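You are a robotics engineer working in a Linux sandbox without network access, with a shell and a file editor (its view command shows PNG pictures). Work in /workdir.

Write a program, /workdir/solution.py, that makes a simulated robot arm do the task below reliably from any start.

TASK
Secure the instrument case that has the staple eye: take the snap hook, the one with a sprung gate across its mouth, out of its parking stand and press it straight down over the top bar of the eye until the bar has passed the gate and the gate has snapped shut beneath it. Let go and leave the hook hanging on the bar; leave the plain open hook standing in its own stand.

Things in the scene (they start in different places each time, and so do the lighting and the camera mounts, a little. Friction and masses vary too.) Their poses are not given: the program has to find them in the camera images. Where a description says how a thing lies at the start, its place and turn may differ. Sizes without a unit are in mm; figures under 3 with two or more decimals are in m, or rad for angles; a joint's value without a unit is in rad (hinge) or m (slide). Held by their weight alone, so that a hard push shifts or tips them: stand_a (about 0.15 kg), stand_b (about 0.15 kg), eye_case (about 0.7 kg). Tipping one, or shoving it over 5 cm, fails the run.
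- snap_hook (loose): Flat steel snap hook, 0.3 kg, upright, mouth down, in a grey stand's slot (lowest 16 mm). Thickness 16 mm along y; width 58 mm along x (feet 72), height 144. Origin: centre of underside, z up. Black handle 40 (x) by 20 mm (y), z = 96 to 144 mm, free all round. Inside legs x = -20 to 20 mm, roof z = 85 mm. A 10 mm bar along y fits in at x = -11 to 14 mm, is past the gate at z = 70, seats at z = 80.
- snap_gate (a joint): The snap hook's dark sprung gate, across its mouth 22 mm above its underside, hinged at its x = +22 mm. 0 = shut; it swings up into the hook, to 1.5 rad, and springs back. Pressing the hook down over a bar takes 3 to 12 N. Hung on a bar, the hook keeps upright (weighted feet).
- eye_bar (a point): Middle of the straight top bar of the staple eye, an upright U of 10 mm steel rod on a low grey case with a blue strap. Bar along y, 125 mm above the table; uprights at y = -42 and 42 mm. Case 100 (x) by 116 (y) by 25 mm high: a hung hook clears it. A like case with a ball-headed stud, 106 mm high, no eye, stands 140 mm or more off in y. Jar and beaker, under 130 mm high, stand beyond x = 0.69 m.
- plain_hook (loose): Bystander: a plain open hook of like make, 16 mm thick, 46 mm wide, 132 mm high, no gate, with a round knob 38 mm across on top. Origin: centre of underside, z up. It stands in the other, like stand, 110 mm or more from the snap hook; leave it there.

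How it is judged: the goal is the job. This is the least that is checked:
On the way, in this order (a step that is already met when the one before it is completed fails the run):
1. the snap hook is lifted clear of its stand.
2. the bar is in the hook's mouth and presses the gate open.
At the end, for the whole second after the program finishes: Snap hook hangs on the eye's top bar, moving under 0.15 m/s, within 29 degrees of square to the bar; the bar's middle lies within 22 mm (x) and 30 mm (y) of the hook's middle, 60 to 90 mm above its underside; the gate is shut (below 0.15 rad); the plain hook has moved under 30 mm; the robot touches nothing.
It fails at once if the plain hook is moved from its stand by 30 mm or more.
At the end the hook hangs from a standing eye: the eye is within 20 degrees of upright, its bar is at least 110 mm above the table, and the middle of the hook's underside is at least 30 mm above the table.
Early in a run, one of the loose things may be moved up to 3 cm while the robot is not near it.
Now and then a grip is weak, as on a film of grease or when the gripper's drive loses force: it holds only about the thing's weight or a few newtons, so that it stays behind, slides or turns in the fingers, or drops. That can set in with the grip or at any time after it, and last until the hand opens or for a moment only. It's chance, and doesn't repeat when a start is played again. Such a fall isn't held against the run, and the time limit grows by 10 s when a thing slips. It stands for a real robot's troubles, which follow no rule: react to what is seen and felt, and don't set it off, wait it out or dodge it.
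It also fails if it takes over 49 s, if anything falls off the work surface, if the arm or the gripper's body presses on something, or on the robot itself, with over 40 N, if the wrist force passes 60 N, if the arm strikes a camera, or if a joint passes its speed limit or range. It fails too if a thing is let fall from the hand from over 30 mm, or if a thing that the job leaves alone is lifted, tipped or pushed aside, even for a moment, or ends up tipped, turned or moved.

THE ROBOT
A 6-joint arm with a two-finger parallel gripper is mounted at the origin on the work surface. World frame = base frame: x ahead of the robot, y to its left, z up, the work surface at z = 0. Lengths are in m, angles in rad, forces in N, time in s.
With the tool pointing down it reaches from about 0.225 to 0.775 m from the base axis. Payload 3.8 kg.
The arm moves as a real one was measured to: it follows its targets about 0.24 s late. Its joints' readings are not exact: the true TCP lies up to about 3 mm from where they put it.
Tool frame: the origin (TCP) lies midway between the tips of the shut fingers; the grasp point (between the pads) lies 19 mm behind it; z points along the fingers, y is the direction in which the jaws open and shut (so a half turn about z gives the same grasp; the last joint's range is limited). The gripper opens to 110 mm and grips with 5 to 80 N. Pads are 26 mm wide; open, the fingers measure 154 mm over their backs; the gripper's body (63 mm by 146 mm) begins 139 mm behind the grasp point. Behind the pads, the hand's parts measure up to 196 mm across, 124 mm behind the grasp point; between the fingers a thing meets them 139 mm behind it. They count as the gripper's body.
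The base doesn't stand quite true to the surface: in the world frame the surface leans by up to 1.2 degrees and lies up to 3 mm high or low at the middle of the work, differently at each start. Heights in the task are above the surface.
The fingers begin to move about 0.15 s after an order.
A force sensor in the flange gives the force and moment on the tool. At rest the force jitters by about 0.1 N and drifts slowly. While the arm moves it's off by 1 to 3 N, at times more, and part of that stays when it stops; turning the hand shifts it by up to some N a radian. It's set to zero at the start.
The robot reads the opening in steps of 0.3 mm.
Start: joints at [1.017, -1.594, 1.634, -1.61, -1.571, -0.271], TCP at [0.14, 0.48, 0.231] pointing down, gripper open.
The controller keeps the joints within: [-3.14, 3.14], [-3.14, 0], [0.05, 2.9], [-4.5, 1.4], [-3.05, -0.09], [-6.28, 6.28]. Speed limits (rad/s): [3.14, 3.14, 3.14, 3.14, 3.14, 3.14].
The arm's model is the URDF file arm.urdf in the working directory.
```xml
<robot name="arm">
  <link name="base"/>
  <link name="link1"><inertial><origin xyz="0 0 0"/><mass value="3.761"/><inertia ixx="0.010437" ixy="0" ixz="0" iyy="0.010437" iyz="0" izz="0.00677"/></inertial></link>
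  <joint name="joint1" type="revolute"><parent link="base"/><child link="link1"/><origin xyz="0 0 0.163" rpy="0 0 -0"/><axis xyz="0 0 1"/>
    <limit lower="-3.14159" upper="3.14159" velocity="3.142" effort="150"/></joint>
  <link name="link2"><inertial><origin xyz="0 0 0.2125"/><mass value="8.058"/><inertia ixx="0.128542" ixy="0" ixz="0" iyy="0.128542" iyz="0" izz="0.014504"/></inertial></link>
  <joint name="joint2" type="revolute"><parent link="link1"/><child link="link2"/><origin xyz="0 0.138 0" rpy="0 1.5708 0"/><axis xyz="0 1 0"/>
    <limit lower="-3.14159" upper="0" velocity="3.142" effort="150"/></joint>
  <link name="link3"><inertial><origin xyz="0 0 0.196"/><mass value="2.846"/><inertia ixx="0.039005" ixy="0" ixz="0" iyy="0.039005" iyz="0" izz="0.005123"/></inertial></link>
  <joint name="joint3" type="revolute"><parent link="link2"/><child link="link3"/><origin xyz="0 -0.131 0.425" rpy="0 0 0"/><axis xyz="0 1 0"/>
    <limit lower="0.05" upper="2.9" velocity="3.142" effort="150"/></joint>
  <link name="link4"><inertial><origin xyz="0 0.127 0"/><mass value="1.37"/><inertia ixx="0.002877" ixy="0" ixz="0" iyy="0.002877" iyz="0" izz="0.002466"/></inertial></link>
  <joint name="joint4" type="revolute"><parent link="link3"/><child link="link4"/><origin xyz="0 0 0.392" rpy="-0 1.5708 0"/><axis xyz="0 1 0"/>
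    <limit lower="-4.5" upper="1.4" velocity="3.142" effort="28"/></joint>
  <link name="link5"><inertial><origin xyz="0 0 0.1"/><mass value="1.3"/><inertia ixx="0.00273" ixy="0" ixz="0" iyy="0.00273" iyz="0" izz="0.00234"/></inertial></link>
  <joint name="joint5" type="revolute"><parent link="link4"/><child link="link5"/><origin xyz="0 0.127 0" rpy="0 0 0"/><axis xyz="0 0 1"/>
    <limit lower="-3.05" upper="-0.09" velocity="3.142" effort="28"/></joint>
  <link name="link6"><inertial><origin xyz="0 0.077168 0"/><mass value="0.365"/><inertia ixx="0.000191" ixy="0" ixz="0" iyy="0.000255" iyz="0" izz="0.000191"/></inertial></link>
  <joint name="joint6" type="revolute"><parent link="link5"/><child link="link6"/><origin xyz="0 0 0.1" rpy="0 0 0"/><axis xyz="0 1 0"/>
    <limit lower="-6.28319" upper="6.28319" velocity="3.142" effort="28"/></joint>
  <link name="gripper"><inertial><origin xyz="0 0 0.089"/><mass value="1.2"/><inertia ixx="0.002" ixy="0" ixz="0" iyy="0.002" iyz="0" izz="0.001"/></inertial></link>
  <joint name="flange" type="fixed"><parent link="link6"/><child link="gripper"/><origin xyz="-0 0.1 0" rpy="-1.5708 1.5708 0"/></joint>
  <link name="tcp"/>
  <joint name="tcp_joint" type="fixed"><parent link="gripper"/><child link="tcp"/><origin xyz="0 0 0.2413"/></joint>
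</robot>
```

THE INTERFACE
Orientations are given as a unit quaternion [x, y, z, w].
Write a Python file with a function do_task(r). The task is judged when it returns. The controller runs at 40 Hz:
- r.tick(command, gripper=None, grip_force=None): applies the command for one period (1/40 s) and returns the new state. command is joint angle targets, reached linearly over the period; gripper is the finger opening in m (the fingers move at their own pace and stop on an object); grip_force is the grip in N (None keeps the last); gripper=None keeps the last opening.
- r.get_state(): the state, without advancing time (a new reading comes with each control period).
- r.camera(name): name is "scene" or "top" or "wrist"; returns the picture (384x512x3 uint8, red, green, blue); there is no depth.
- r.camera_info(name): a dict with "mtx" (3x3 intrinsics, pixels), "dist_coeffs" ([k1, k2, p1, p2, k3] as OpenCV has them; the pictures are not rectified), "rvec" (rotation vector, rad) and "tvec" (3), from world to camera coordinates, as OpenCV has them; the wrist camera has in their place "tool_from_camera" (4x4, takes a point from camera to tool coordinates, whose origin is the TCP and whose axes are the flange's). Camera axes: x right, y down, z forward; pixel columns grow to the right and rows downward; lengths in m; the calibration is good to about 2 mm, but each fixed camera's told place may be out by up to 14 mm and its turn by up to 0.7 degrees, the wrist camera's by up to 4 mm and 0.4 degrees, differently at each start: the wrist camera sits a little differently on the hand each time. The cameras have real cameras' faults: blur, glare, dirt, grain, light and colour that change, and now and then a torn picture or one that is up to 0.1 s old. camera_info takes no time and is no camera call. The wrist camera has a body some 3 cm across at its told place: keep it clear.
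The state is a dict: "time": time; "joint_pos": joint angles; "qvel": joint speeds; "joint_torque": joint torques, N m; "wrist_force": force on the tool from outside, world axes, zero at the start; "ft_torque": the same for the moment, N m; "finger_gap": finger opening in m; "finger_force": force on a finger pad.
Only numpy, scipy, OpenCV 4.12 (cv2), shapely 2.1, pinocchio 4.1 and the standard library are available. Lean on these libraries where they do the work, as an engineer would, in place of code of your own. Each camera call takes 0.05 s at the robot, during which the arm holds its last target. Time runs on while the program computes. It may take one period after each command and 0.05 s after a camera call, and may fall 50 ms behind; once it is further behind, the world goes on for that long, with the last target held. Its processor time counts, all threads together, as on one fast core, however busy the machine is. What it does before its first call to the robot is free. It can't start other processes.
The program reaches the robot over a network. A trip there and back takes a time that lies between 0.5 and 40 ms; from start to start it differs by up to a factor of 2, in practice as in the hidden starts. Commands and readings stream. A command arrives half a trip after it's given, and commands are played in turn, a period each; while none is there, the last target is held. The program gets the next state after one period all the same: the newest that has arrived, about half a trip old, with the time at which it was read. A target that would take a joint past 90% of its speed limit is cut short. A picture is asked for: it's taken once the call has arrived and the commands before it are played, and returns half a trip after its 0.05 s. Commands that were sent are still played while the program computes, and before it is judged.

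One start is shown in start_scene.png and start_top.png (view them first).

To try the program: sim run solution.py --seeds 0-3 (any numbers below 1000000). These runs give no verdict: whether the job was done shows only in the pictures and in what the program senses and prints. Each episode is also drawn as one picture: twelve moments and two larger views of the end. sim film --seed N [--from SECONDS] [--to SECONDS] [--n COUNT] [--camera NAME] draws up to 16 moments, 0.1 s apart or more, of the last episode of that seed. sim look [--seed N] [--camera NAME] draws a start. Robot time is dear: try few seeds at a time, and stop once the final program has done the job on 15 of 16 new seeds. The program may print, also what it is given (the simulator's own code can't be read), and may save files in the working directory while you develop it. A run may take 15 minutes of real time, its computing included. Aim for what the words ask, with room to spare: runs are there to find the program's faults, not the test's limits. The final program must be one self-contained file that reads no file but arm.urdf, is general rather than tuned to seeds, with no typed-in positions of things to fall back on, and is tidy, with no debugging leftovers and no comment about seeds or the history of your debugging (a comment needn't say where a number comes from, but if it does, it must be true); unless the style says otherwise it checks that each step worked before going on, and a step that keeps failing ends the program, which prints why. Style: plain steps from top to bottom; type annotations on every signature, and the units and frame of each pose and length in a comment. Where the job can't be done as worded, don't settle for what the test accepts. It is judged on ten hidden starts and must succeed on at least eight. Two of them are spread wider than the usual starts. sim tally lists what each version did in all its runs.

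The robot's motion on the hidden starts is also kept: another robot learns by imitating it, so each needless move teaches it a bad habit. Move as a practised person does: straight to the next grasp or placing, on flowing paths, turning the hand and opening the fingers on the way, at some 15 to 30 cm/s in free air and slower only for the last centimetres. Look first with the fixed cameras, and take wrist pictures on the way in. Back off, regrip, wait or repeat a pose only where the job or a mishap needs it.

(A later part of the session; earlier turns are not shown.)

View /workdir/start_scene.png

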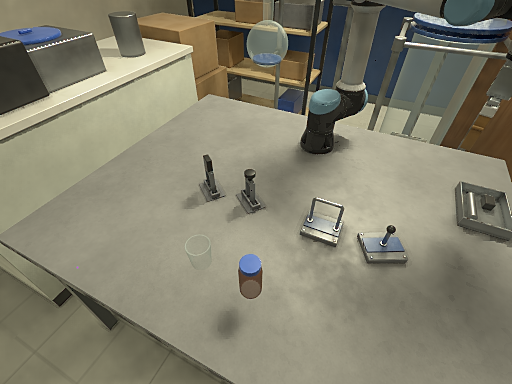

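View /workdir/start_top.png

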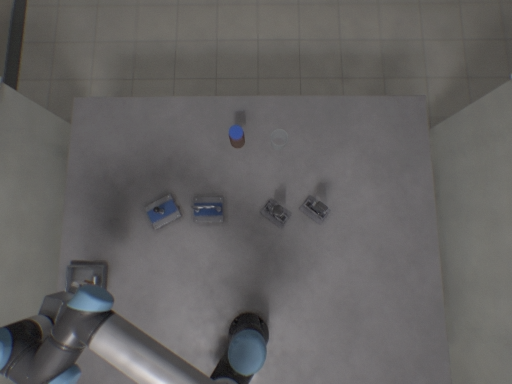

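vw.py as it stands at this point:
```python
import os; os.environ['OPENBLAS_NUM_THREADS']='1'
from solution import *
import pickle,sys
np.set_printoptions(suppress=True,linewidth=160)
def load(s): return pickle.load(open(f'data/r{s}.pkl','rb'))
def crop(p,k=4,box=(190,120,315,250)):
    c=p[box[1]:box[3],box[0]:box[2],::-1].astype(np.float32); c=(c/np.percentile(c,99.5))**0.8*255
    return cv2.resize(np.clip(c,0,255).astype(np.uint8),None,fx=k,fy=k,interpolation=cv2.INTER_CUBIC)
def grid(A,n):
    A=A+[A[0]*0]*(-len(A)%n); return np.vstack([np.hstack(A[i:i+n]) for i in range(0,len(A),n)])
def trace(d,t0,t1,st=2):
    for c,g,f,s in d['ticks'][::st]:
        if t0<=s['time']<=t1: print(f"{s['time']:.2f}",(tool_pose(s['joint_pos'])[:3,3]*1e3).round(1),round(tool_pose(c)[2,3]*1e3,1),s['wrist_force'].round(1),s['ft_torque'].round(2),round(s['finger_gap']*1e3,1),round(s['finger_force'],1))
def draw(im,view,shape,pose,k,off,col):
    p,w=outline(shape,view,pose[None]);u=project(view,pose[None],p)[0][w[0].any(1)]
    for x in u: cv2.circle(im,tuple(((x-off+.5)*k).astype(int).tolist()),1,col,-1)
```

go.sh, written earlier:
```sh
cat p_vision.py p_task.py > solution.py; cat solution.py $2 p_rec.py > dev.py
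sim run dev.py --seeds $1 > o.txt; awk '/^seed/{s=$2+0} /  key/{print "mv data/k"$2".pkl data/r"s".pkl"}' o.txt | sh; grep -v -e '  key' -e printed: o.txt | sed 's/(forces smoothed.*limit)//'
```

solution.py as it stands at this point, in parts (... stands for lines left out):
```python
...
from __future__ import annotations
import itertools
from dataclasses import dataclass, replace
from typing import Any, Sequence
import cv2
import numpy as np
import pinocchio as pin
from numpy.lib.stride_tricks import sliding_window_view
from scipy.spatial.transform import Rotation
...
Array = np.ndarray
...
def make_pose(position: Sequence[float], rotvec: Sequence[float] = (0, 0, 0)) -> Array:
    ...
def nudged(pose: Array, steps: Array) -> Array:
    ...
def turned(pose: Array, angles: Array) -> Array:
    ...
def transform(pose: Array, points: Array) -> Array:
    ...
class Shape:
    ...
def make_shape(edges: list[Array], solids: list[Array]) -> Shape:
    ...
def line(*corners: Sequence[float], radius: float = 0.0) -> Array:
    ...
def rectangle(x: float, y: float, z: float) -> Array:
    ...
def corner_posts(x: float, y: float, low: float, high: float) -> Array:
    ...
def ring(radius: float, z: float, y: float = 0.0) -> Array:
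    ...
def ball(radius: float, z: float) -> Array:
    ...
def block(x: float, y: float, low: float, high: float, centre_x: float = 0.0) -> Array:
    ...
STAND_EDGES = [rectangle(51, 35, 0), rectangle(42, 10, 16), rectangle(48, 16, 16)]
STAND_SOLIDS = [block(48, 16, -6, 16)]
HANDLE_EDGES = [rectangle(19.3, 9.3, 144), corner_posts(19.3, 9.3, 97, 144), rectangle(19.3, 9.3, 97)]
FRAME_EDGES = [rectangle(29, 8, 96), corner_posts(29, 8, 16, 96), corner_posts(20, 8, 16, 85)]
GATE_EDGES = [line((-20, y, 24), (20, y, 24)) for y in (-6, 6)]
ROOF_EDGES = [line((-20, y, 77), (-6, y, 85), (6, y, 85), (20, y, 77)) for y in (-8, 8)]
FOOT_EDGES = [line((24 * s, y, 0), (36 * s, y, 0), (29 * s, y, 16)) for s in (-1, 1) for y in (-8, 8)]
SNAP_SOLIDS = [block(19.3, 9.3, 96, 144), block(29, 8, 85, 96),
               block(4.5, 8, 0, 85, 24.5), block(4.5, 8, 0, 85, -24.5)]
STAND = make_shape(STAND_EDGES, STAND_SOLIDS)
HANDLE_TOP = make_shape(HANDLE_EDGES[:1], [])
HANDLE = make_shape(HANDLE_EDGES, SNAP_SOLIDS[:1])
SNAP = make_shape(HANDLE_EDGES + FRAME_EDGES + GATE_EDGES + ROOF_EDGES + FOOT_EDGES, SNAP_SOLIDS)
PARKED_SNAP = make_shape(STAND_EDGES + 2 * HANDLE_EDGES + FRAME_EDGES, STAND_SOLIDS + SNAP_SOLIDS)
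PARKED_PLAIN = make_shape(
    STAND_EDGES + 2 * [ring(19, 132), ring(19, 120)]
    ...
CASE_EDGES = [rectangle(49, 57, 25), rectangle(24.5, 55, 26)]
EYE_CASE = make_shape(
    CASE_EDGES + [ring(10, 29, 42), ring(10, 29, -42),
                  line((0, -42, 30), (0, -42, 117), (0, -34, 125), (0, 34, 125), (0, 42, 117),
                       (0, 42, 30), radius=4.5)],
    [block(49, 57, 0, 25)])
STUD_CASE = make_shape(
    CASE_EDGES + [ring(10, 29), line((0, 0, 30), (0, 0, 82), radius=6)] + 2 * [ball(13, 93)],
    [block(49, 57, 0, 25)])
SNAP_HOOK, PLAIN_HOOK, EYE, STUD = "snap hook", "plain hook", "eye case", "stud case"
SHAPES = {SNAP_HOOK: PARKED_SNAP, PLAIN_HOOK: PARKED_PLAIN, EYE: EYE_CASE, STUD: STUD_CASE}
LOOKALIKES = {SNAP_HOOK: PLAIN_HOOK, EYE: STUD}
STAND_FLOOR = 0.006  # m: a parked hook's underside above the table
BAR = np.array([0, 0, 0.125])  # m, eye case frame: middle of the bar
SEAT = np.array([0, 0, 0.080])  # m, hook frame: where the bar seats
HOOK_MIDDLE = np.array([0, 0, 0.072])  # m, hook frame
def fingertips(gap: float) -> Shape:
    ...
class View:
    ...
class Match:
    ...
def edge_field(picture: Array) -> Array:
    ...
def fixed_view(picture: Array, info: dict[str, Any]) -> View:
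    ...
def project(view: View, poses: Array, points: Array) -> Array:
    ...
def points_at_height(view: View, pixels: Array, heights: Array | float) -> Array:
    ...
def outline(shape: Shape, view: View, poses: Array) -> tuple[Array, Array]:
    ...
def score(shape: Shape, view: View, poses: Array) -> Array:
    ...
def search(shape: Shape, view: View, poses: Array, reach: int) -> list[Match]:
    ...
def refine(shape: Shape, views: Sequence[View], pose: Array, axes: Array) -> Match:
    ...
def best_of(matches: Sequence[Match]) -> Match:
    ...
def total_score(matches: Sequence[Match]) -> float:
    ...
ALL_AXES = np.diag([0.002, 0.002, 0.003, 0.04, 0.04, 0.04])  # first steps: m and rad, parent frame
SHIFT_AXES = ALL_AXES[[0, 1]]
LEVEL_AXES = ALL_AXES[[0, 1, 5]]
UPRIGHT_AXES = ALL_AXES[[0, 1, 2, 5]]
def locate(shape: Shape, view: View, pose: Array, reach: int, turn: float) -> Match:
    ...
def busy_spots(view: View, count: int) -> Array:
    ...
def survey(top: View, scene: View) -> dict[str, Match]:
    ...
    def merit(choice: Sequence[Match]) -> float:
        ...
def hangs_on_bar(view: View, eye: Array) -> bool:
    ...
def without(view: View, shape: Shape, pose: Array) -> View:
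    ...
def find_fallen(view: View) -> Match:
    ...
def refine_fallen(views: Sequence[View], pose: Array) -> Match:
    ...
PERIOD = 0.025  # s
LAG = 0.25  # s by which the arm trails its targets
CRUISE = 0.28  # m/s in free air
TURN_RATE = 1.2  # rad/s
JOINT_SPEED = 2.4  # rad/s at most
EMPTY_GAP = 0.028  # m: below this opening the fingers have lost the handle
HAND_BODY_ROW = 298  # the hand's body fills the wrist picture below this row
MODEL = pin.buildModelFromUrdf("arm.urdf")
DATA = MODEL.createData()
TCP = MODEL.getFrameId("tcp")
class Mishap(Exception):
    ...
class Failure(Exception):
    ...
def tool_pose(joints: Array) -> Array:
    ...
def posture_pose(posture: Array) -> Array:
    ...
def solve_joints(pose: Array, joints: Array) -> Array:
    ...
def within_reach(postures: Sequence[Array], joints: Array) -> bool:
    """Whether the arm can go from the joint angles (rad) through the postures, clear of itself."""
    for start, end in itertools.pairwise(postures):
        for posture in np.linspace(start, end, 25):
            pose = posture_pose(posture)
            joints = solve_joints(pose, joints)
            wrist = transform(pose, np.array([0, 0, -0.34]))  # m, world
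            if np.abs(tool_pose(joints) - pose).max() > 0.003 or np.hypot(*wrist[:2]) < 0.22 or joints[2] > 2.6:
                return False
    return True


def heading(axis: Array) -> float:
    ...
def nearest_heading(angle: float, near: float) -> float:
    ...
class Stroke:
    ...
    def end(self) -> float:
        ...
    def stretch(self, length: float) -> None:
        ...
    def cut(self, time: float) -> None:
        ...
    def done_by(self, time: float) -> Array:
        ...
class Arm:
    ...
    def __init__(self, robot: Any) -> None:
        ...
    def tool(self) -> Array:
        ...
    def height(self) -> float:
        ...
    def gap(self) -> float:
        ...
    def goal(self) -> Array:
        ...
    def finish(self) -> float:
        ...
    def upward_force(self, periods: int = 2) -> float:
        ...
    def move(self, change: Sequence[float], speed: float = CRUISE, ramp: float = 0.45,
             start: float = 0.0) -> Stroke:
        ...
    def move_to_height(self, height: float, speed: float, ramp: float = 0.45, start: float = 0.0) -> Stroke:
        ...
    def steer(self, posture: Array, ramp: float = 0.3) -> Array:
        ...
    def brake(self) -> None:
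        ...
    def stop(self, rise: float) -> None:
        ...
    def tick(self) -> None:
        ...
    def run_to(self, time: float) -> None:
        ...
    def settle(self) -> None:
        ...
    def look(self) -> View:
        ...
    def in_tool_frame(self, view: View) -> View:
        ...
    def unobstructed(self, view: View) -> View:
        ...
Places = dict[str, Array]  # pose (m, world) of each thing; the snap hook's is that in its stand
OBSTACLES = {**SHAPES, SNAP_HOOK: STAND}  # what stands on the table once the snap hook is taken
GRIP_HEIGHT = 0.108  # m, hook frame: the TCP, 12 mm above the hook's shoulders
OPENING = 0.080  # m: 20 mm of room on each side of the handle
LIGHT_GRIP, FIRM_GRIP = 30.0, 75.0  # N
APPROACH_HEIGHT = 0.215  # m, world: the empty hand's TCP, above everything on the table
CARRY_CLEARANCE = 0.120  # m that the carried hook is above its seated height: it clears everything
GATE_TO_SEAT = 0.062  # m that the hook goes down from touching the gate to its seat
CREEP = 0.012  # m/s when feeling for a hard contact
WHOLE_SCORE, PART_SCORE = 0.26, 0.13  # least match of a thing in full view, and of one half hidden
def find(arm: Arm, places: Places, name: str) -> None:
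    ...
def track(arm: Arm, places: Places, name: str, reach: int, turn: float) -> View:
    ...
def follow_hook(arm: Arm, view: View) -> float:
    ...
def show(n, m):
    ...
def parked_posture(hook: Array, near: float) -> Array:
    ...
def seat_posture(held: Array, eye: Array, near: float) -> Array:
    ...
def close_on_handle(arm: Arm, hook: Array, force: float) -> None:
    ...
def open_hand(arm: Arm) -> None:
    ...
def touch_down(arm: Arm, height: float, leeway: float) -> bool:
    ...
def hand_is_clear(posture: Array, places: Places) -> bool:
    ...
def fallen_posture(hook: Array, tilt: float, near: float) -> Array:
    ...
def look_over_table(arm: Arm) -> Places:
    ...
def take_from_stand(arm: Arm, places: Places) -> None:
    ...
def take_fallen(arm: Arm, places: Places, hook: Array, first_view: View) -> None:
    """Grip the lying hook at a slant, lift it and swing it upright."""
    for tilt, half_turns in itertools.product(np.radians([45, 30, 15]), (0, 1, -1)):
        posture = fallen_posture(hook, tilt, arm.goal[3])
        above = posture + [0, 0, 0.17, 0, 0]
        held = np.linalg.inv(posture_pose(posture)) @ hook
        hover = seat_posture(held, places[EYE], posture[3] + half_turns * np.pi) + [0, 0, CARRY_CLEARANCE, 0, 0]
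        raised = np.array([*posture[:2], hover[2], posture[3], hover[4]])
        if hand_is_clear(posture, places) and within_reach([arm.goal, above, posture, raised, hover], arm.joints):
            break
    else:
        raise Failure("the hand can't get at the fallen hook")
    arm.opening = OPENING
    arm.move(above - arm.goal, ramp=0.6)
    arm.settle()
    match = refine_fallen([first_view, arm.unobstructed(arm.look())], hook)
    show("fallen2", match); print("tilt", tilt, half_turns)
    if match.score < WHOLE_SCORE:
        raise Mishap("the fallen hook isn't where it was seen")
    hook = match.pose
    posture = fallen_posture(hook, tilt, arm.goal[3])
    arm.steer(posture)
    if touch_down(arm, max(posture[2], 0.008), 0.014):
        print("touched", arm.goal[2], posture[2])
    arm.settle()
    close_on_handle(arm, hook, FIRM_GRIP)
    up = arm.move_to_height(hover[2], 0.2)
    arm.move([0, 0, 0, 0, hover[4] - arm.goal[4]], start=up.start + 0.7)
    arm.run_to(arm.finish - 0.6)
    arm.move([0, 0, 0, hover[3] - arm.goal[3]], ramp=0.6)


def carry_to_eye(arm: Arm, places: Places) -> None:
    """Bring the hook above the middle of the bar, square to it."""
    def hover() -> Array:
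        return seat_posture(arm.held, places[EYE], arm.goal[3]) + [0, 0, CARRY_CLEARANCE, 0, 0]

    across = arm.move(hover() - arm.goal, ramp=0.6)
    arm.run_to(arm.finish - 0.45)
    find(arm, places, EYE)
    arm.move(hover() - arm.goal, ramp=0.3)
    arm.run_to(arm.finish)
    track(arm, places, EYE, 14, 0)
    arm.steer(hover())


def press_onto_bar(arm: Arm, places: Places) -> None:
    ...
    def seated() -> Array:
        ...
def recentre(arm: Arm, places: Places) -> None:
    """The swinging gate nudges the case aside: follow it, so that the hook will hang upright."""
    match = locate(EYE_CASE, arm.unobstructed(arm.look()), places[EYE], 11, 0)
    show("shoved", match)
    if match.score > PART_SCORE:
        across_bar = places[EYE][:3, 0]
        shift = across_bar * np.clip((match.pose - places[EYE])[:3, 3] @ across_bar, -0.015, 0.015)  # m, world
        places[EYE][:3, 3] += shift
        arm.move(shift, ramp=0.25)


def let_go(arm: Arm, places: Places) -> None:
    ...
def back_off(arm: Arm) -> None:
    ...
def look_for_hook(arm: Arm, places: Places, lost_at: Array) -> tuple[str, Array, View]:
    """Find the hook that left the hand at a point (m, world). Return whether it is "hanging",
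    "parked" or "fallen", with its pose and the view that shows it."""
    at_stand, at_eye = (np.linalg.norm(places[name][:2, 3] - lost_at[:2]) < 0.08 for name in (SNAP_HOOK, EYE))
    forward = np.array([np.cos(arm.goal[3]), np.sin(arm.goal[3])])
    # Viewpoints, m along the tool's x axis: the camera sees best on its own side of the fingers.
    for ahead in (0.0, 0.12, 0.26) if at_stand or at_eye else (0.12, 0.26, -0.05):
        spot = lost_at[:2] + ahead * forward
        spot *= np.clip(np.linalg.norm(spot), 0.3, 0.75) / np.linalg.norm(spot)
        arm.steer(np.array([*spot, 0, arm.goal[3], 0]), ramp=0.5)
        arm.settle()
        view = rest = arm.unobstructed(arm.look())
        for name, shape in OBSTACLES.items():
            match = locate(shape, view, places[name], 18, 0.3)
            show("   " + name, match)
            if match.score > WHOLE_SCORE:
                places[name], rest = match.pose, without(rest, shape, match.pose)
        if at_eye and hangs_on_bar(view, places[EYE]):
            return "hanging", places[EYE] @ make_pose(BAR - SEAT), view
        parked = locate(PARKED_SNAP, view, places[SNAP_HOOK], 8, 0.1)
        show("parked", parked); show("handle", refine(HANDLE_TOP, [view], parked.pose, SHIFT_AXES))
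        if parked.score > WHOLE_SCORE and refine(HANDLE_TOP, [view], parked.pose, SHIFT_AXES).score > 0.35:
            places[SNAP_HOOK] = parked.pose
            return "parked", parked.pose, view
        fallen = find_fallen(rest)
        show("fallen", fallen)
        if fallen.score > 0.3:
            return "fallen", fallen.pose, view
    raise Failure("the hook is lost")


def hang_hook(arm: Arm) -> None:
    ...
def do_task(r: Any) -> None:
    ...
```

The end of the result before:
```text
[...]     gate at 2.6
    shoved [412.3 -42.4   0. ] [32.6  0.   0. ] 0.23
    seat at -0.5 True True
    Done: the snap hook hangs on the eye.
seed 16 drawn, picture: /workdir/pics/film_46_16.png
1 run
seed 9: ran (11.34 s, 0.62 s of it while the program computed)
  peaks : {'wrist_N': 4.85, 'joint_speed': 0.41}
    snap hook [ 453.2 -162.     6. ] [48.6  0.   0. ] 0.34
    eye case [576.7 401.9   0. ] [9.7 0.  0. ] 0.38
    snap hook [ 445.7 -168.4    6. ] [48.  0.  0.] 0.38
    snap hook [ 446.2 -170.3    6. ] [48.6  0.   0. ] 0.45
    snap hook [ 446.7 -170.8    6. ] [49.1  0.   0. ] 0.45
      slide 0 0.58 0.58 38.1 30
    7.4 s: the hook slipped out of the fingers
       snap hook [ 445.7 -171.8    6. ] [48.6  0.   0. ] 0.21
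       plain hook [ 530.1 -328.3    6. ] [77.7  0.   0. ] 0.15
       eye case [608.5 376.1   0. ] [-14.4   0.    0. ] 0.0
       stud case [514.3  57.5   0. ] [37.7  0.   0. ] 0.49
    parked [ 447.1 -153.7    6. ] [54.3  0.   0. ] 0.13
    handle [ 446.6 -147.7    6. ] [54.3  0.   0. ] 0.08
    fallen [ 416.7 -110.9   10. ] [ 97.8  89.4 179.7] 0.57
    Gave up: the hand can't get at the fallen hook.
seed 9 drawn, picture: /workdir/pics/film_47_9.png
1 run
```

```bash
cd /workdir; cat > t9.py <<'E'
from vw import *
d=load(9);q0=d['ticks'][-1][0];T=tool_pose(q0);g=np.array([*T[:3,3],heading(T[:3,0]),0])
def why(ps,j):
    for k,(a,b) in enumerate(itertools.pairwise(ps)):
        for p in np.linspace(a,b,25):
            P=posture_pose(p);j=solve_joints(P,j);w=transform(P,np.array([0,0,-.34]))
            if np.abs(tool_pose(j)-P).max()>.003: return f'ik{k} {j.round(2)}'
            if np.hypot(*w[:2])<.22: return f'wrist{k}'
            if j[2]>2.6: return f'elbow{k}'
    return 'ok'
def opts(hook,eye):
    for tilt,ht in itertools.product(np.radians([45,30,15]),(0,1,-1)):
        p=fallen_posture(hook,tilt,g[3]);ab=p+[0,0,.17,0,0];held=np.linalg.inv(posture_pose(p))@hook
        hv=seat_posture(held,eye,p[3]+ht*np.pi)+[0,0,.12,0,0];ra=np.array([*p[:2],hv[2],p[3],hv[4]])
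        yield round(np.degrees(tilt)),ht,why([g,ab,p,ra,hv],q0)
hook=np.eye(4);hook[:3,:3]=Rotation.from_euler('ZXY',[97.8,89.4,179.7],degrees=True).as_matrix();hook[:3,3]=[.4167,-.1109,.01]
eye=make_pose([.59,.405,0],[0,0,.15])
for o in opts(hook,eye): print(o)
print(hand_is_clear(fallen_posture(hook,.26,0),{SNAP_HOOK:make_pose([.446,-.171,.006],[0,0,.85]),PLAIN_HOOK:make_pose([.53,-.33,0]),EYE:eye,STUD:make_pose([.514,.057,0])}))
for x in (.38,.45,.55,.63):
    print(x,[next((f'{t}/{h}' for t,h,w in opts(make_pose([x,0,.01],[0,0,a])@make_pose([0,0,0],[np.pi/2,0,0])@make_pose(-HOOK_MIDDLE),eye) if w=='ok'),'--') for a in np.radians(np.arange(0,360,30))])
E
python t9.py
```

```text
(45, 0, 'wrist0')
(45, 1, 'wrist0')
(45, -1, 'wrist0')
(30, 0, 'wrist0')
(30, 1, 'wrist0')
(30, -1, 'wrist0')
(15, 0, 'elbow1')
(15, 1, 'elbow1')
(15, -1, 'elbow1')
True
0.38 ['45/1', '45/1', '45/1', '--', '45/0', '45/0', '45/0', '45/0', '--', '--', '--', '45/1']
0.45 ['45/1', '45/1', '45/1', '45/1', '45/0', '45/0', '45/0', '45/0', '15/0', '15/0', '15/1', '45/1']
0.55 ['45/1', '45/1', '45/1', '30/1', '45/0', '45/0', '45/0', '45/0', '45/0', '--', '30/1', '45/1']
0.63 ['45/1', '45/1', '30/1', '15/1', '30/0', '45/0', '45/0', '45/0', '--', '--', '--', '45/1']
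```

```bash
cd /workdir; python - <<'E'
s=open('p_task.py').read()
s=s.replace("joints[2] > 2.6","joints[2] > 2.75")
s=s.replace("        raised = np.array([*posture[:2], hover[2], posture[3], hover[4]])\n","        raised = np.array([*posture[:2], hover[2], *posture[3:]])\n")
a=s.index("    up = arm.move_to_height(hover[2], 0.2)");b=s.index("def carry_to_eye")
s=s[:a]+'''    arm.run_to(arm.move_to_height(hover[2], 0.2).end - 0.45)
    arm.move(hover - arm.goal, ramp=0.6)


'''+s[b:]
s=s.replace("Grip the lying hook at a slant, lift it and swing it upright.","Grip the lying hook at a slant, lift it, and set off for the eye, swinging it upright.")
s=s.replace("    across = arm.move(hover() - arm.goal, ramp=0.6)\n","    arm.move(hover() - arm.goal, ramp=0.6)\n")
open('p_task.py','w').write(s)
E
cat p_vision.py p_task.py > solution.py; sed -i 's/p\[3\],hv\[4\]\]/p[3],p[4]]/; s/>2.6/>2.75/' t9.py; python t9.py | tail -8
F='grep -v -e ^....plain -e ^....stud -e slide'
sh go.sh 9 i3.py | $F;  sh go.sh 17-18 i3.py | $F
```

```text
(15, 0, 'ok')
(15, 1, 'ik3 [ 0.61 -0.44  0.15 -0.24 -2.2  -0.49]')
(15, -1, 'ik3 [ 0.81 -0.39  0.15 -0.26 -2.58  5.73]')
True
0.38 ['45/1', '45/1', '45/1', '45/1', '45/0', '45/0', '45/0', '45/0', '15/0', '15/0', '30/1', '45/1']
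0.45 ['45/1', '45/1', '45/1', '45/1', '45/0', '45/0', '45/0', '45/0', '30/0', '15/0', '30/1', '45/1']
0.55 ['45/1', '45/1', '30/1', '30/1', '30/0', '45/0', '45/0', '45/0', '45/0', '30/0', '45/1', '45/1']
0.63 ['45/1', '30/1', '15/1', '15/1', '15/0', '30/0', '45/0', '45/0', '45/0', '45/0', '45/1', '45/1']
seed 9: ran (27.13 s, 0.57 s of it while the program computed)
  peaks : {'wrist_N': 9.43, 'joint_speed': 0.61}
    snap hook [ 453.2 -162.     6. ] [48.6  0.   0. ] 0.34
    eye case [576.7 401.9   0. ] [9.7 0.  0. ] 0.38
    snap hook [ 445.7 -168.4    6. ] [48.  0.  0.] 0.38
    snap hook [ 446.2 -170.3    6. ] [48.6  0.   0. ] 0.45
    snap hook [ 446.7 -170.8    6. ] [49.1  0.   0. ] 0.45
    7.4 s: the hook slipped out of the fingers
       snap hook [ 445.7 -171.8    6. ] [48.6  0.   0. ] 0.21
       plain hook [ 530.1 -328.3    6. ] [77.7  0.   0. ] 0.15
       eye case [608.5 376.1   0. ] [-14.4   0.    0. ] 0.0
       stud case [514.3  57.5   0. ] [37.7  0.   0. ] 0.49
    parked [ 447.1 -153.7    6. ] [54.3  0.   0. ] 0.13
    handle [ 446.6 -147.7    6. ] [54.3  0.   0. ] 0.08
    fallen [ 416.7 -110.9   10. ] [ 97.8  89.4 179.7] 0.57
    fallen2 [ 417.2 -111.4    8.5] [-82.2  89.4  -0.9] 0.58
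    tilt 0.2617993877991494 0
    touched 0.005268798610395807 0.009679957009628839
    slant [-111.4    0.    28.9] [ 90.  -75.6 180. ] 0.62
    eye case [593.4 395.1   0. ] [9.7 0.  0. ] 0.38
    slant [-110.9    0.    29.6] [ 90. -75. 180.] 0.53
    eye case [594.  395.8   0. ] [9.7 0.  0. ] 0.16
    slant [-111.4    0.    27.4] [ 90.  -76.1 180. ] 0.57
    eye case [594.  395.8   0. ] [9.7 0.  0. ] 0.16
    gate at -6.1
    shoved [604.2 395.6   0. ] [9.7 0.  0. ] 0.12
    seat at 5.4 True True
    Done: the snap hook hangs on the eye.
seed 9 drawn, picture: /workdir/pics/film_48_9.png
1 run
seed 17: ran (11.81 s, 0.53 s of it while the program computed)
  peaks : {'wrist_N': 3.91, 'joint_speed': 0.39}
    snap hook [ 496.8 -308.6    6. ] [45.7  0.   0. ] 0.44
    eye case [552.5  88.    0. ] [6.9 0.  0. ] 0.45
    snap hook [ 493.8 -316.6    6. ] [42.3  0.   0. ] 0.42
    snap hook [ 496. -319.    6.] [44.  0.  0.] 0.48
    snap hook [ 495.4 -319.     6. ] [42.8  0.   0. ] 0.48
    7.9 s: the hook slipped out of the fingers
       snap hook [ 497.9 -315.8    6. ] [44.  0.  0.] 0.44
       plain hook [ 473.2 -122.6    6. ] [57.7  0.   0. ] 0.45
       eye case [559.9  60.2   0. ] [5.2 0.  0. ] 0.38
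       stud case [494.3 292.7   0. ] [4.5 0.  0. ] 0.0
    parked [ 504.3 -316.9    6. ] [42.3  0.   0. ] 0.16
    handle [ 517.3 -306.4    6. ] [42.3  0.   0. ] 0.16
    fallen [635.4 -76.6 -13. ] [127.5  86.    0.6] 0.33
    Gave up: the hand can't get at the fallen hook.
seed 18: ran (11.0 s, 0.65 s of it while the program computed)
  peaks : {'wrist_N': 5.41, 'joint_speed': 0.32}
    snap hook [495.4 -63.2   6. ] [18.3  0.   0. ] 0.39
    eye case [414.1 250.7   0. ] [6.9 0.  0. ] 0.48
    snap hook [484.7 -73.1   6. ] [18.8  0.   0. ] 0.38
    snap hook [485.8 -73.6   6. ] [18.8  0.   0. ] 0.4
    snap hook [485.3 -73.6   6. ] [17.7  0.   0. ] 0.39
    eye case [409.  273.6  -0. ] [2.9 0.  0. ] 0.47
    7.2 s: the hook slipped out of the fingers
       snap hook [485.3 -74.1   6. ] [18.8  0.   0. ] 0.46
       plain hook [ 462.4 -275.2    6. ] [40.6  0.   0. ] 0.0
       eye case [409.6 273.1  -0. ] [3.4 0.  0. ] 0.49
       stud case [543.4 114.6  -0. ] [22.9  0.   0. ] 0.52
    parked [485.3 -74.1   6. ] [18.8  0.   0. ] 0.19
    handle [483.3 -69.6   6. ] [18.8  0.   0. ] 0.05
    fallen [356.6 179.1   4.7] [-165.4   90.    89.8] 0.51
    Gave up: the hand can't get at the fallen hook.
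seed 17 drawn, picture: /workdir/pics/film_50_17.png
seed 18 drawn, picture: /workdir/pics/film_50_18.png
2 run
```

View /workdir/pics/film_48_9.png

```bash
cd /workdir; python -c "
from vw import *
cv2.imwrite('m1.png',np.hstack([cv2.resize(load(s)['pics'][-1][1][:300,60:460,::-1],None,fx=2.3,fy=2.3,interpolation=cv2.INTER_CUBIC) for s in (17,18)]))"
```

View /workdir/m1.png

View /workdir/pics/film_50_17.png

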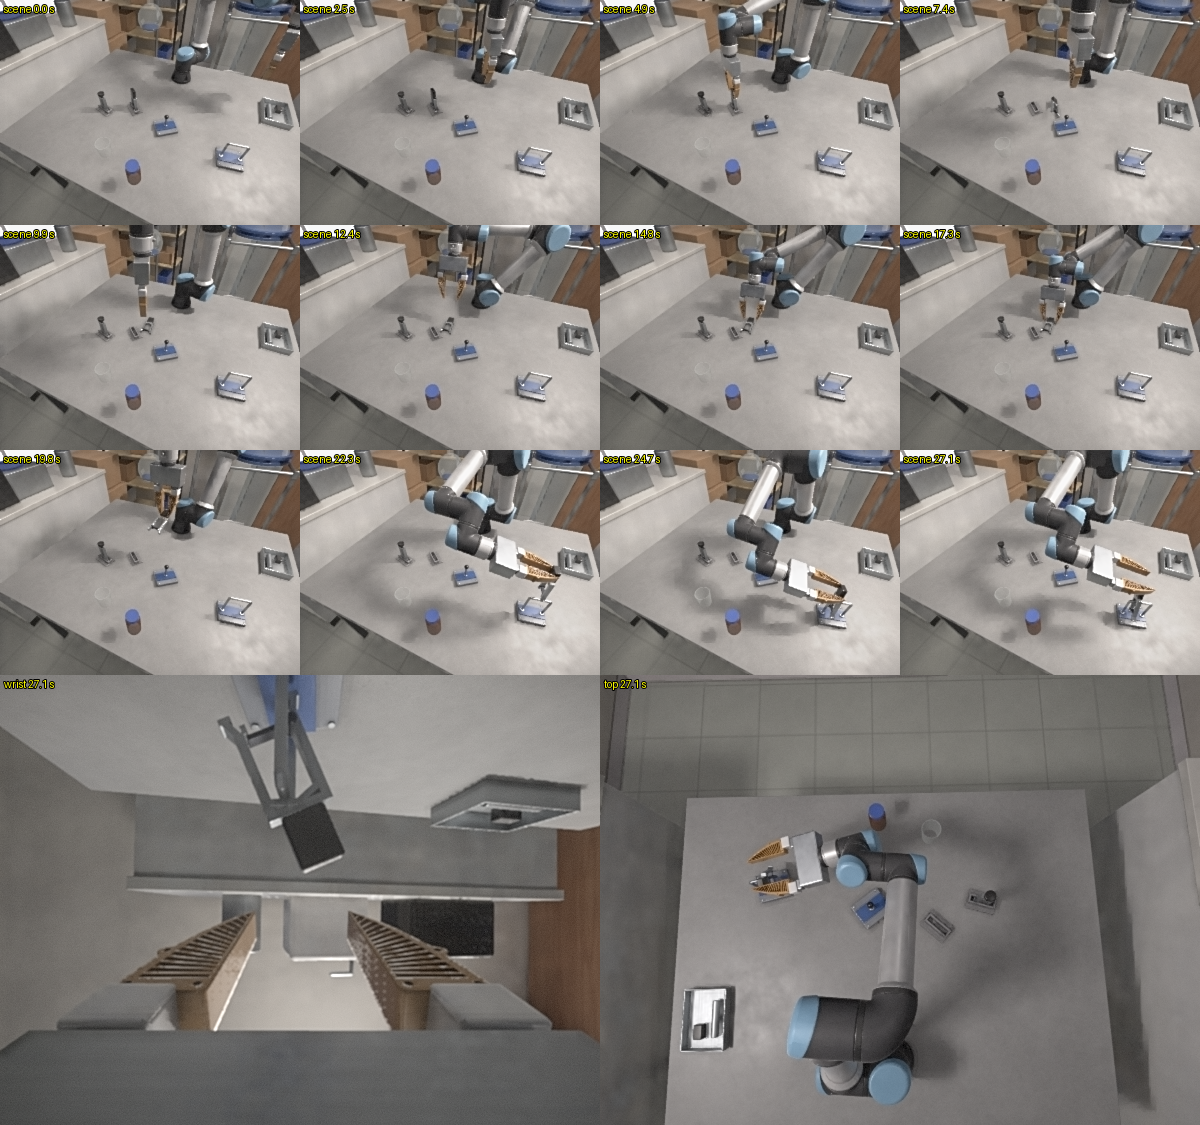

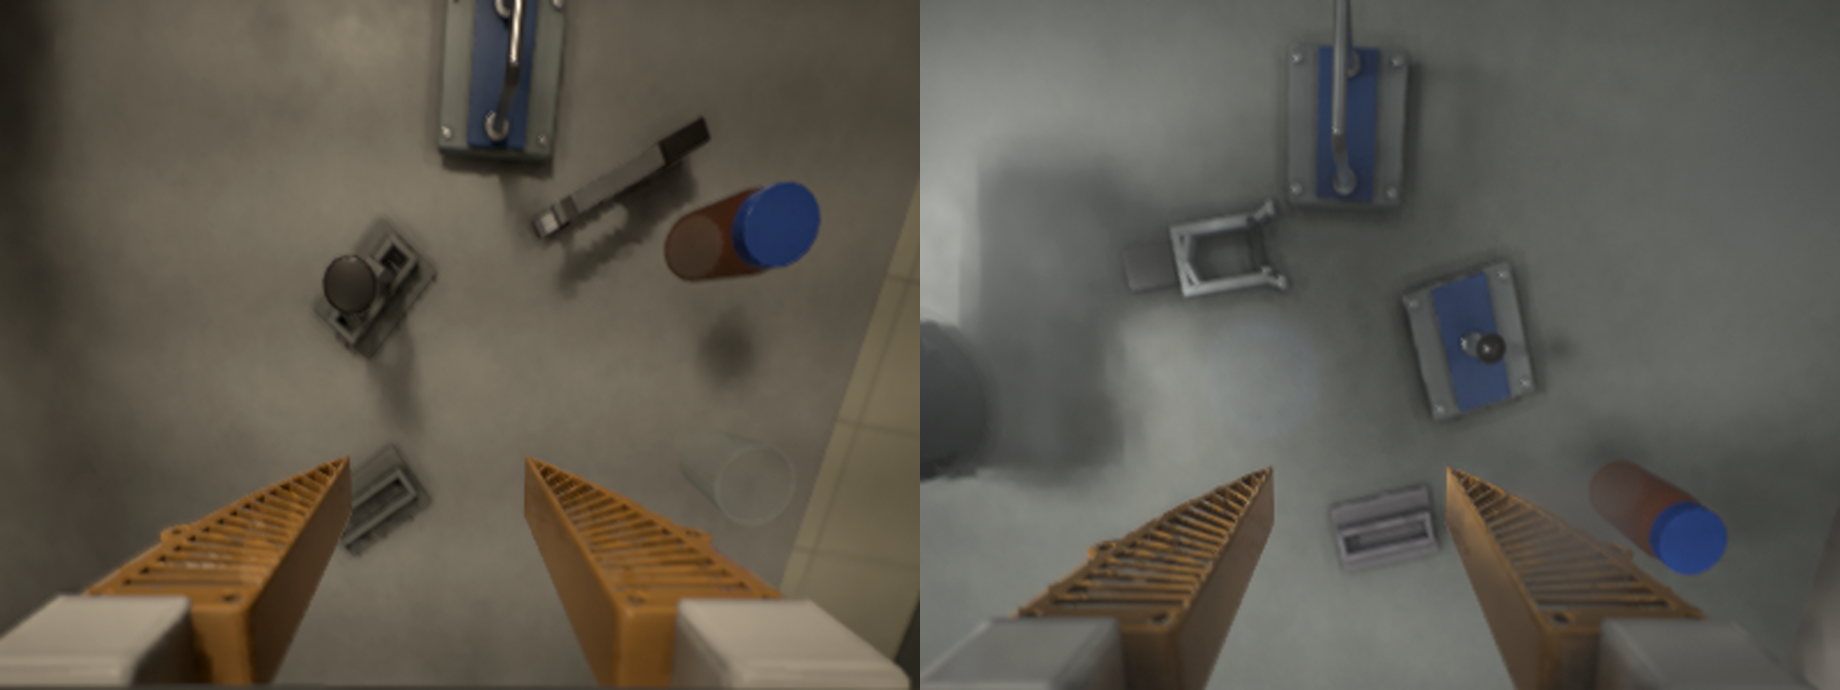

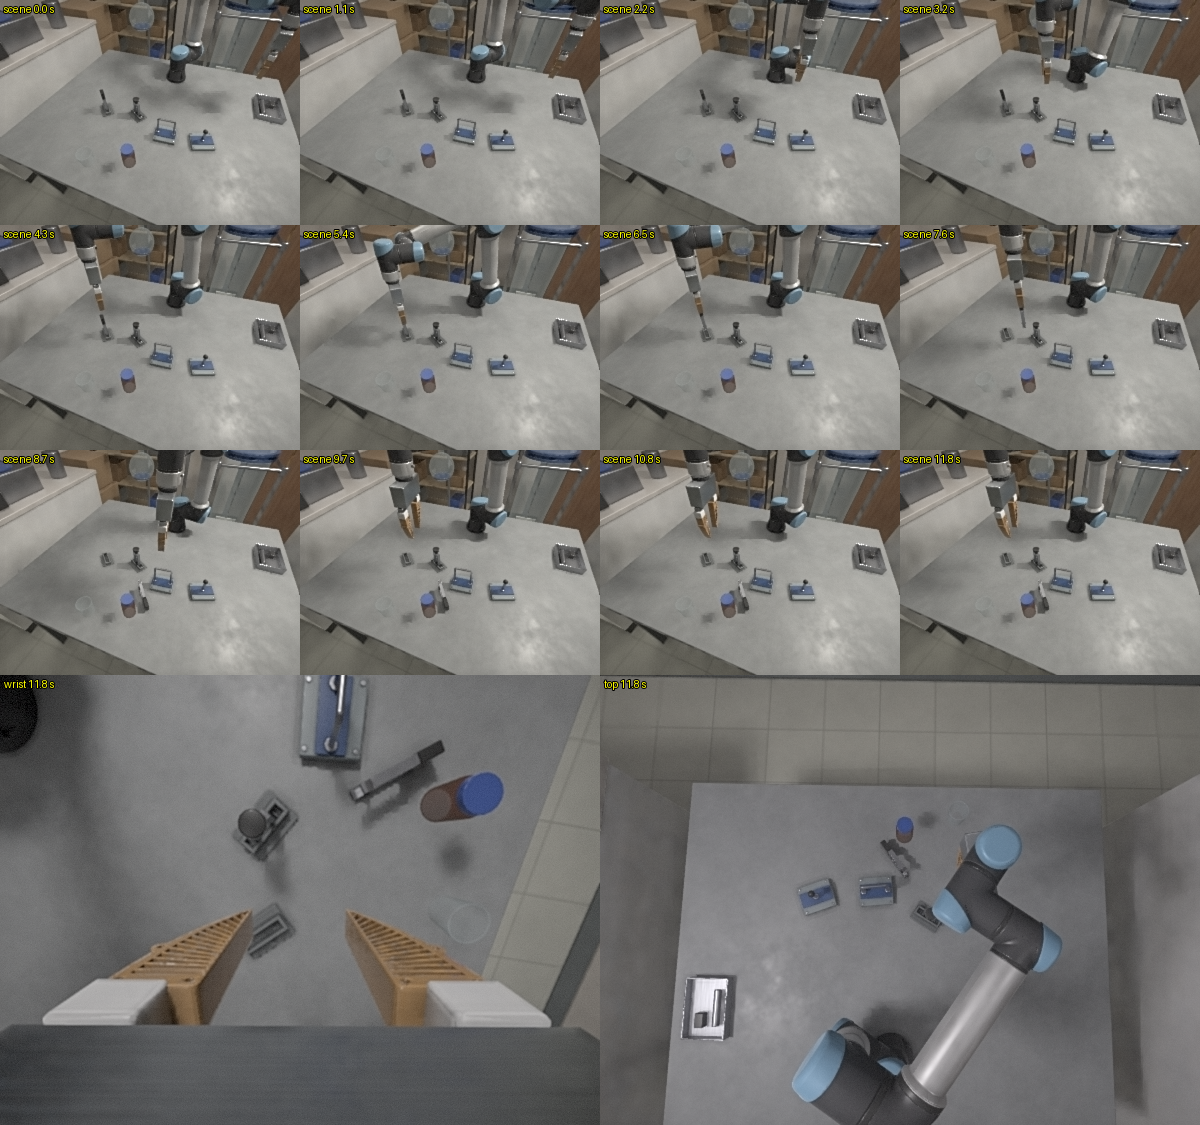

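```bash
cd /workdir; python - <<'E'
import re
s=open('p_task.py').read()
s=s.replace("fallen.score > 0.3:","fallen.score > 0.35:")
s=s.replace('''    if match.score > PART_SCORE:
        across_bar''','''    if match.score > 0.09:  # little of the case shows from here
        across_bar''')
open('p_task.py','w').write(s)
E
cat > i4.py <<'E'


def _wrap(x):
    class W:
        t0 = None; t1 = None
        def __getattr__(s, k): return getattr(x, k)
        def tick(s, c, g=None, f=None):
            st = x.get_state(); z = tool_pose(st['joint_pos'])[2, 3]
            if s.t0 is None and st['finger_force'] > 10: s.t0 = st['time']
            if s.t0 and s.t1 is None and st['time'] > s.t0 + 2.5 and z < 0.215: s.t1 = st['time']
            if s.t1 and g == 0:
                f = 5
                if LOOSE: g = 0.0405
            return x.tick(c, g, f)
    return W()
E
(cat i4.py; echo LOOSE=0)>i5.py; (cat i4.py; echo LOOSE=1)>i6.py
F='grep -v -e ^....plain -e ^....stud -e slide -e ^....snap'
sh go.sh 19 i5.py | $F;  sh go.sh 0 i6.py | $F; python -c "
from vw import *
cv2.imwrite('m1.png',grid([crop(load(s)['pics'][i][1]) for s in (19,0) for i in (-3,-2,-1)],3))
d=load(0);t=d['ticks'][-1][3]['time'];trace(d,t-4.8,t-.8,4)"
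```

View /workdir/m1.png

```text
seed 19: ran (14.25 s, 0.29 s of it while the program computed)
  peaks : {'wrist_N': 7.49, 'joint_speed': 0.3}
    eye case [528.8 324.7   0. ] [3.4 0.  0. ] 0.41
    eye case [550.7 327.1   0. ] [0.6 0.  0. ] 0.44
    eye case [549.5 328.9   0. ] [0.6 0.  0. ] 0.33
    eye case [550.  328.9   0. ] [0.6 0.  0. ] 0.29
    gate at 5.4
    shoved [535.6 328.7   0. ] [0.6 0.  0. ] 0.21
    seat at -1.3 True True
    Done: the snap hook hangs on the eye.
seed 19 drawn, picture: /workdir/pics/film_51_19.png
1 run
seed 0: ran (15.42 s, 0.23 s of it while the program computed)
  peaks : {'wrist_N': 21.06, 'joint_speed': 0.33}
    eye case [524.6  42.5   0. ] [2.3 0.  0. ] 0.34
    eye case [529.7  21.8   0. ] [1.1 0.  0. ] 0.52
    eye case [529.1  24.3   0. ] [1.1 0.  0. ] 0.32
    eye case [528.6  24.8   0. ] [1.1 0.  0. ] 0.32
    gate at 5.5
    shoved [519.   25.6   0. ] [1.1 0.  0. ] 0.24
    seat at -17.7 True False
    Done: the snap hook hangs on the eye.
seed 0 drawn, picture: /workdir/pics/film_52_0.png
1 run
9.32 [528.6  24.7 236.8] 223.5 [-2.9  0.8 -3.5] [ 0.08  0.1  -0.01] 38.1 30.0
9.42 [528.5  24.7 230.9] 217.5 [-3.2 -0.4 -3.8] [ 0.01  0.11 -0.01] 38.1 30.0
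9.52 [528.5  24.8 224.9] 211.5 [-3.2  0.  -3.9] [ 0.04  0.1  -0.  ] 38.1 30.0
9.62 [528.6  24.8 219.1] 205.5 [-2.2  0.1  0. ] [0.06 0.08 0.  ] 38.1 30.0
9.72 [528.8  24.7 213.3] 199.5 [-1.7  0.2  0.3] [ 0.05 -0.5  -0.01] 39.8 4.7
9.82 [529.   24.7 207.5] 193.5 [-0.1  0.7  1.3] [ 0.04 -0.86  0.01] 39.8 5.0
9.92 [529.   24.7 201.5] 187.5 [-0.2  0.3  0.8] [ 0.03 -0.99 -0.  ] 40.4 4.5
10.02 [529.   24.7 195.4] 181.5 [-1.5  0.6 -0.7] [ 0.04 -0.91 -0.01] 40.4 4.0
10.12 [529.   24.7 189.4] 175.5 [ 0.6  0.6 -1. ] [ 0.07 -0.83 -0.  ] 40.8 3.8
10.22 [528.8  24.8 183.2] 170.1 [-3.3 -0.  -4.5] [ 0.06  0.01 -0.01] 40.8 3.2
10.38 [528.6  24.7 175. ] 166.6 [-2.7  0.6  3.2] [0.04 0.08 0.  ] 40.4 2.4
10.47 [528.7  24.6 171.7] 164.7 [-2.4  0.8  9.4] [0.05 0.17 0.01] 40.4 4.8
10.57 [527.   24.6 168.9] 163.5 [-3.2  0.1  9.4] [-0.01  0.26 -0.  ] 40.8 4.5
10.68 [523.8  24.6 166.4] 162.3 [-3.5  0.1  3.8] [-0.01  0.4  -0.02] 40.4 1.8
10.78 [521.3  24.6 164.4] 161.1 [-3.9  0.3  0.6] [ 0.02  0.27 -0.02] 40.4 0.2
10.88 [520.2  24.6 162.9] 159.9 [-3.3  0.5  0.1] [ 0.03  0.12 -0.  ] 40.4 0.0
10.97 [519.6  24.6 161.6] 158.7 [-1.8  0.   0.1] [ 0.03 -0.13 -0.  ] 40.4 0.3
11.07 [519.3  24.6 160.3] 157.5 [-3.2  0.4 -0.7] [ 0.02  0.07 -0.01] 40.4 0.1
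11.18 [519.2  24.6 159.2] 156.3 [-3.2 -0.1 -0.3] [ 0.01 -0.01 -0.  ] 40.4 0.2
11.28 [519.2  24.6 158. ] 155.1 [-3.8  0.1 -0.2] [ 0.01 -0.01 -0.01] 40.4 0.2
11.38 [519.2  24.6 156.8] 153.9 [-3.  -0.1  0.1] [ 0.03 -0.05  0.01] 40.4 0.2
11.47 [519.1  24.6 155.6] 152.7 [-2.4  0.4 -0.6] [ 0.02 -0.08  0.01] 40.4 0.2
11.57 [519.2  24.6 154.4] 151.5 [-2.2  0.5  0.5] [ 0.04 -0.12  0.  ] 40.4 0.3
11.68 [519.2  24.6 153.2] 150.3 [-2.5 -0.3  0.6] [ 0.01 -0.11 -0.01] 40.4 0.3
11.78 [519.2  24.6 152. ] 149.1 [-1.8  0.3  0.7] [ 0.03 -0.12  0.  ] 40.4 0.3
11.88 [519.2  24.6 150.8] 147.9 [-1.9  0.1  0.3] [ 0.03 -0.17  0.01] 40.4 0.4
11.97 [519.2  24.6 149.6] 146.7 [-1.6 -0.2  0.4] [ 0.02 -0.21 -0.  ] 40.4 0.4
12.07 [519.2  24.6 148.4] 145.5 [-1.8  0.5  0.6] [ 0.03 -0.23 -0.01] 40.4 0.5
12.18 [519.2  24.6 147.2] 144.3 [-2.   0.1  0.3] [ 0.04 -0.24  0.  ] 40.4 0.5
12.28 [519.2  24.5 146. ] 143.1 [-2.6  0.8  1. ] [ 0.04 -0.27  0.  ] 40.4 0.5
12.38 [519.3  24.5 144.9] 141.9 [-2.3  0.8  1.6] [ 0.05 -0.32  0.02] 40.4 0.6
12.47 [519.3  24.5 143.7] 140.7 [-1.5  0.5  1.8] [ 0.02 -0.38 -0.01] 40.4 0.7
12.57 [519.3  24.5 142.5] 139.5 [-1.1  0.8  2.3] [ 0.05 -0.45 -0.  ] 40.4 1.0
12.68 [519.5  24.5 141.6] 138.3 [-3.2  0.7  8.4] [ 0.13  0.21 -0.01] 40.4 4.3
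12.78 [519.7  24.5 140.9] 137.1 [-5.6  1.7 16.6] [ 0.26  1.07 -0.01] 40.4 8.4
12.88 [519.8  24.4 140.5] 141.4 [-7.1  1.5 21. ] [ 0.31  1.59 -0.01] 40.4 10.5
12.97 [519.8  24.4 141.2] 141.4 [-2.5  0.1 12. ] [0.04 0.13 0.  ] 49.6 5.9
13.07 [519.1  24.6 140.8] 142.1 [-2.2  0.4 -0.3] [ 0.03  0.09 -0.01] 75.0 0.0
13.18 [519.   24.6 141.3] 146.9 [-2.8  0.5 -0.2] [ 0.03  0.08 -0.01] 79.5 0.0
```

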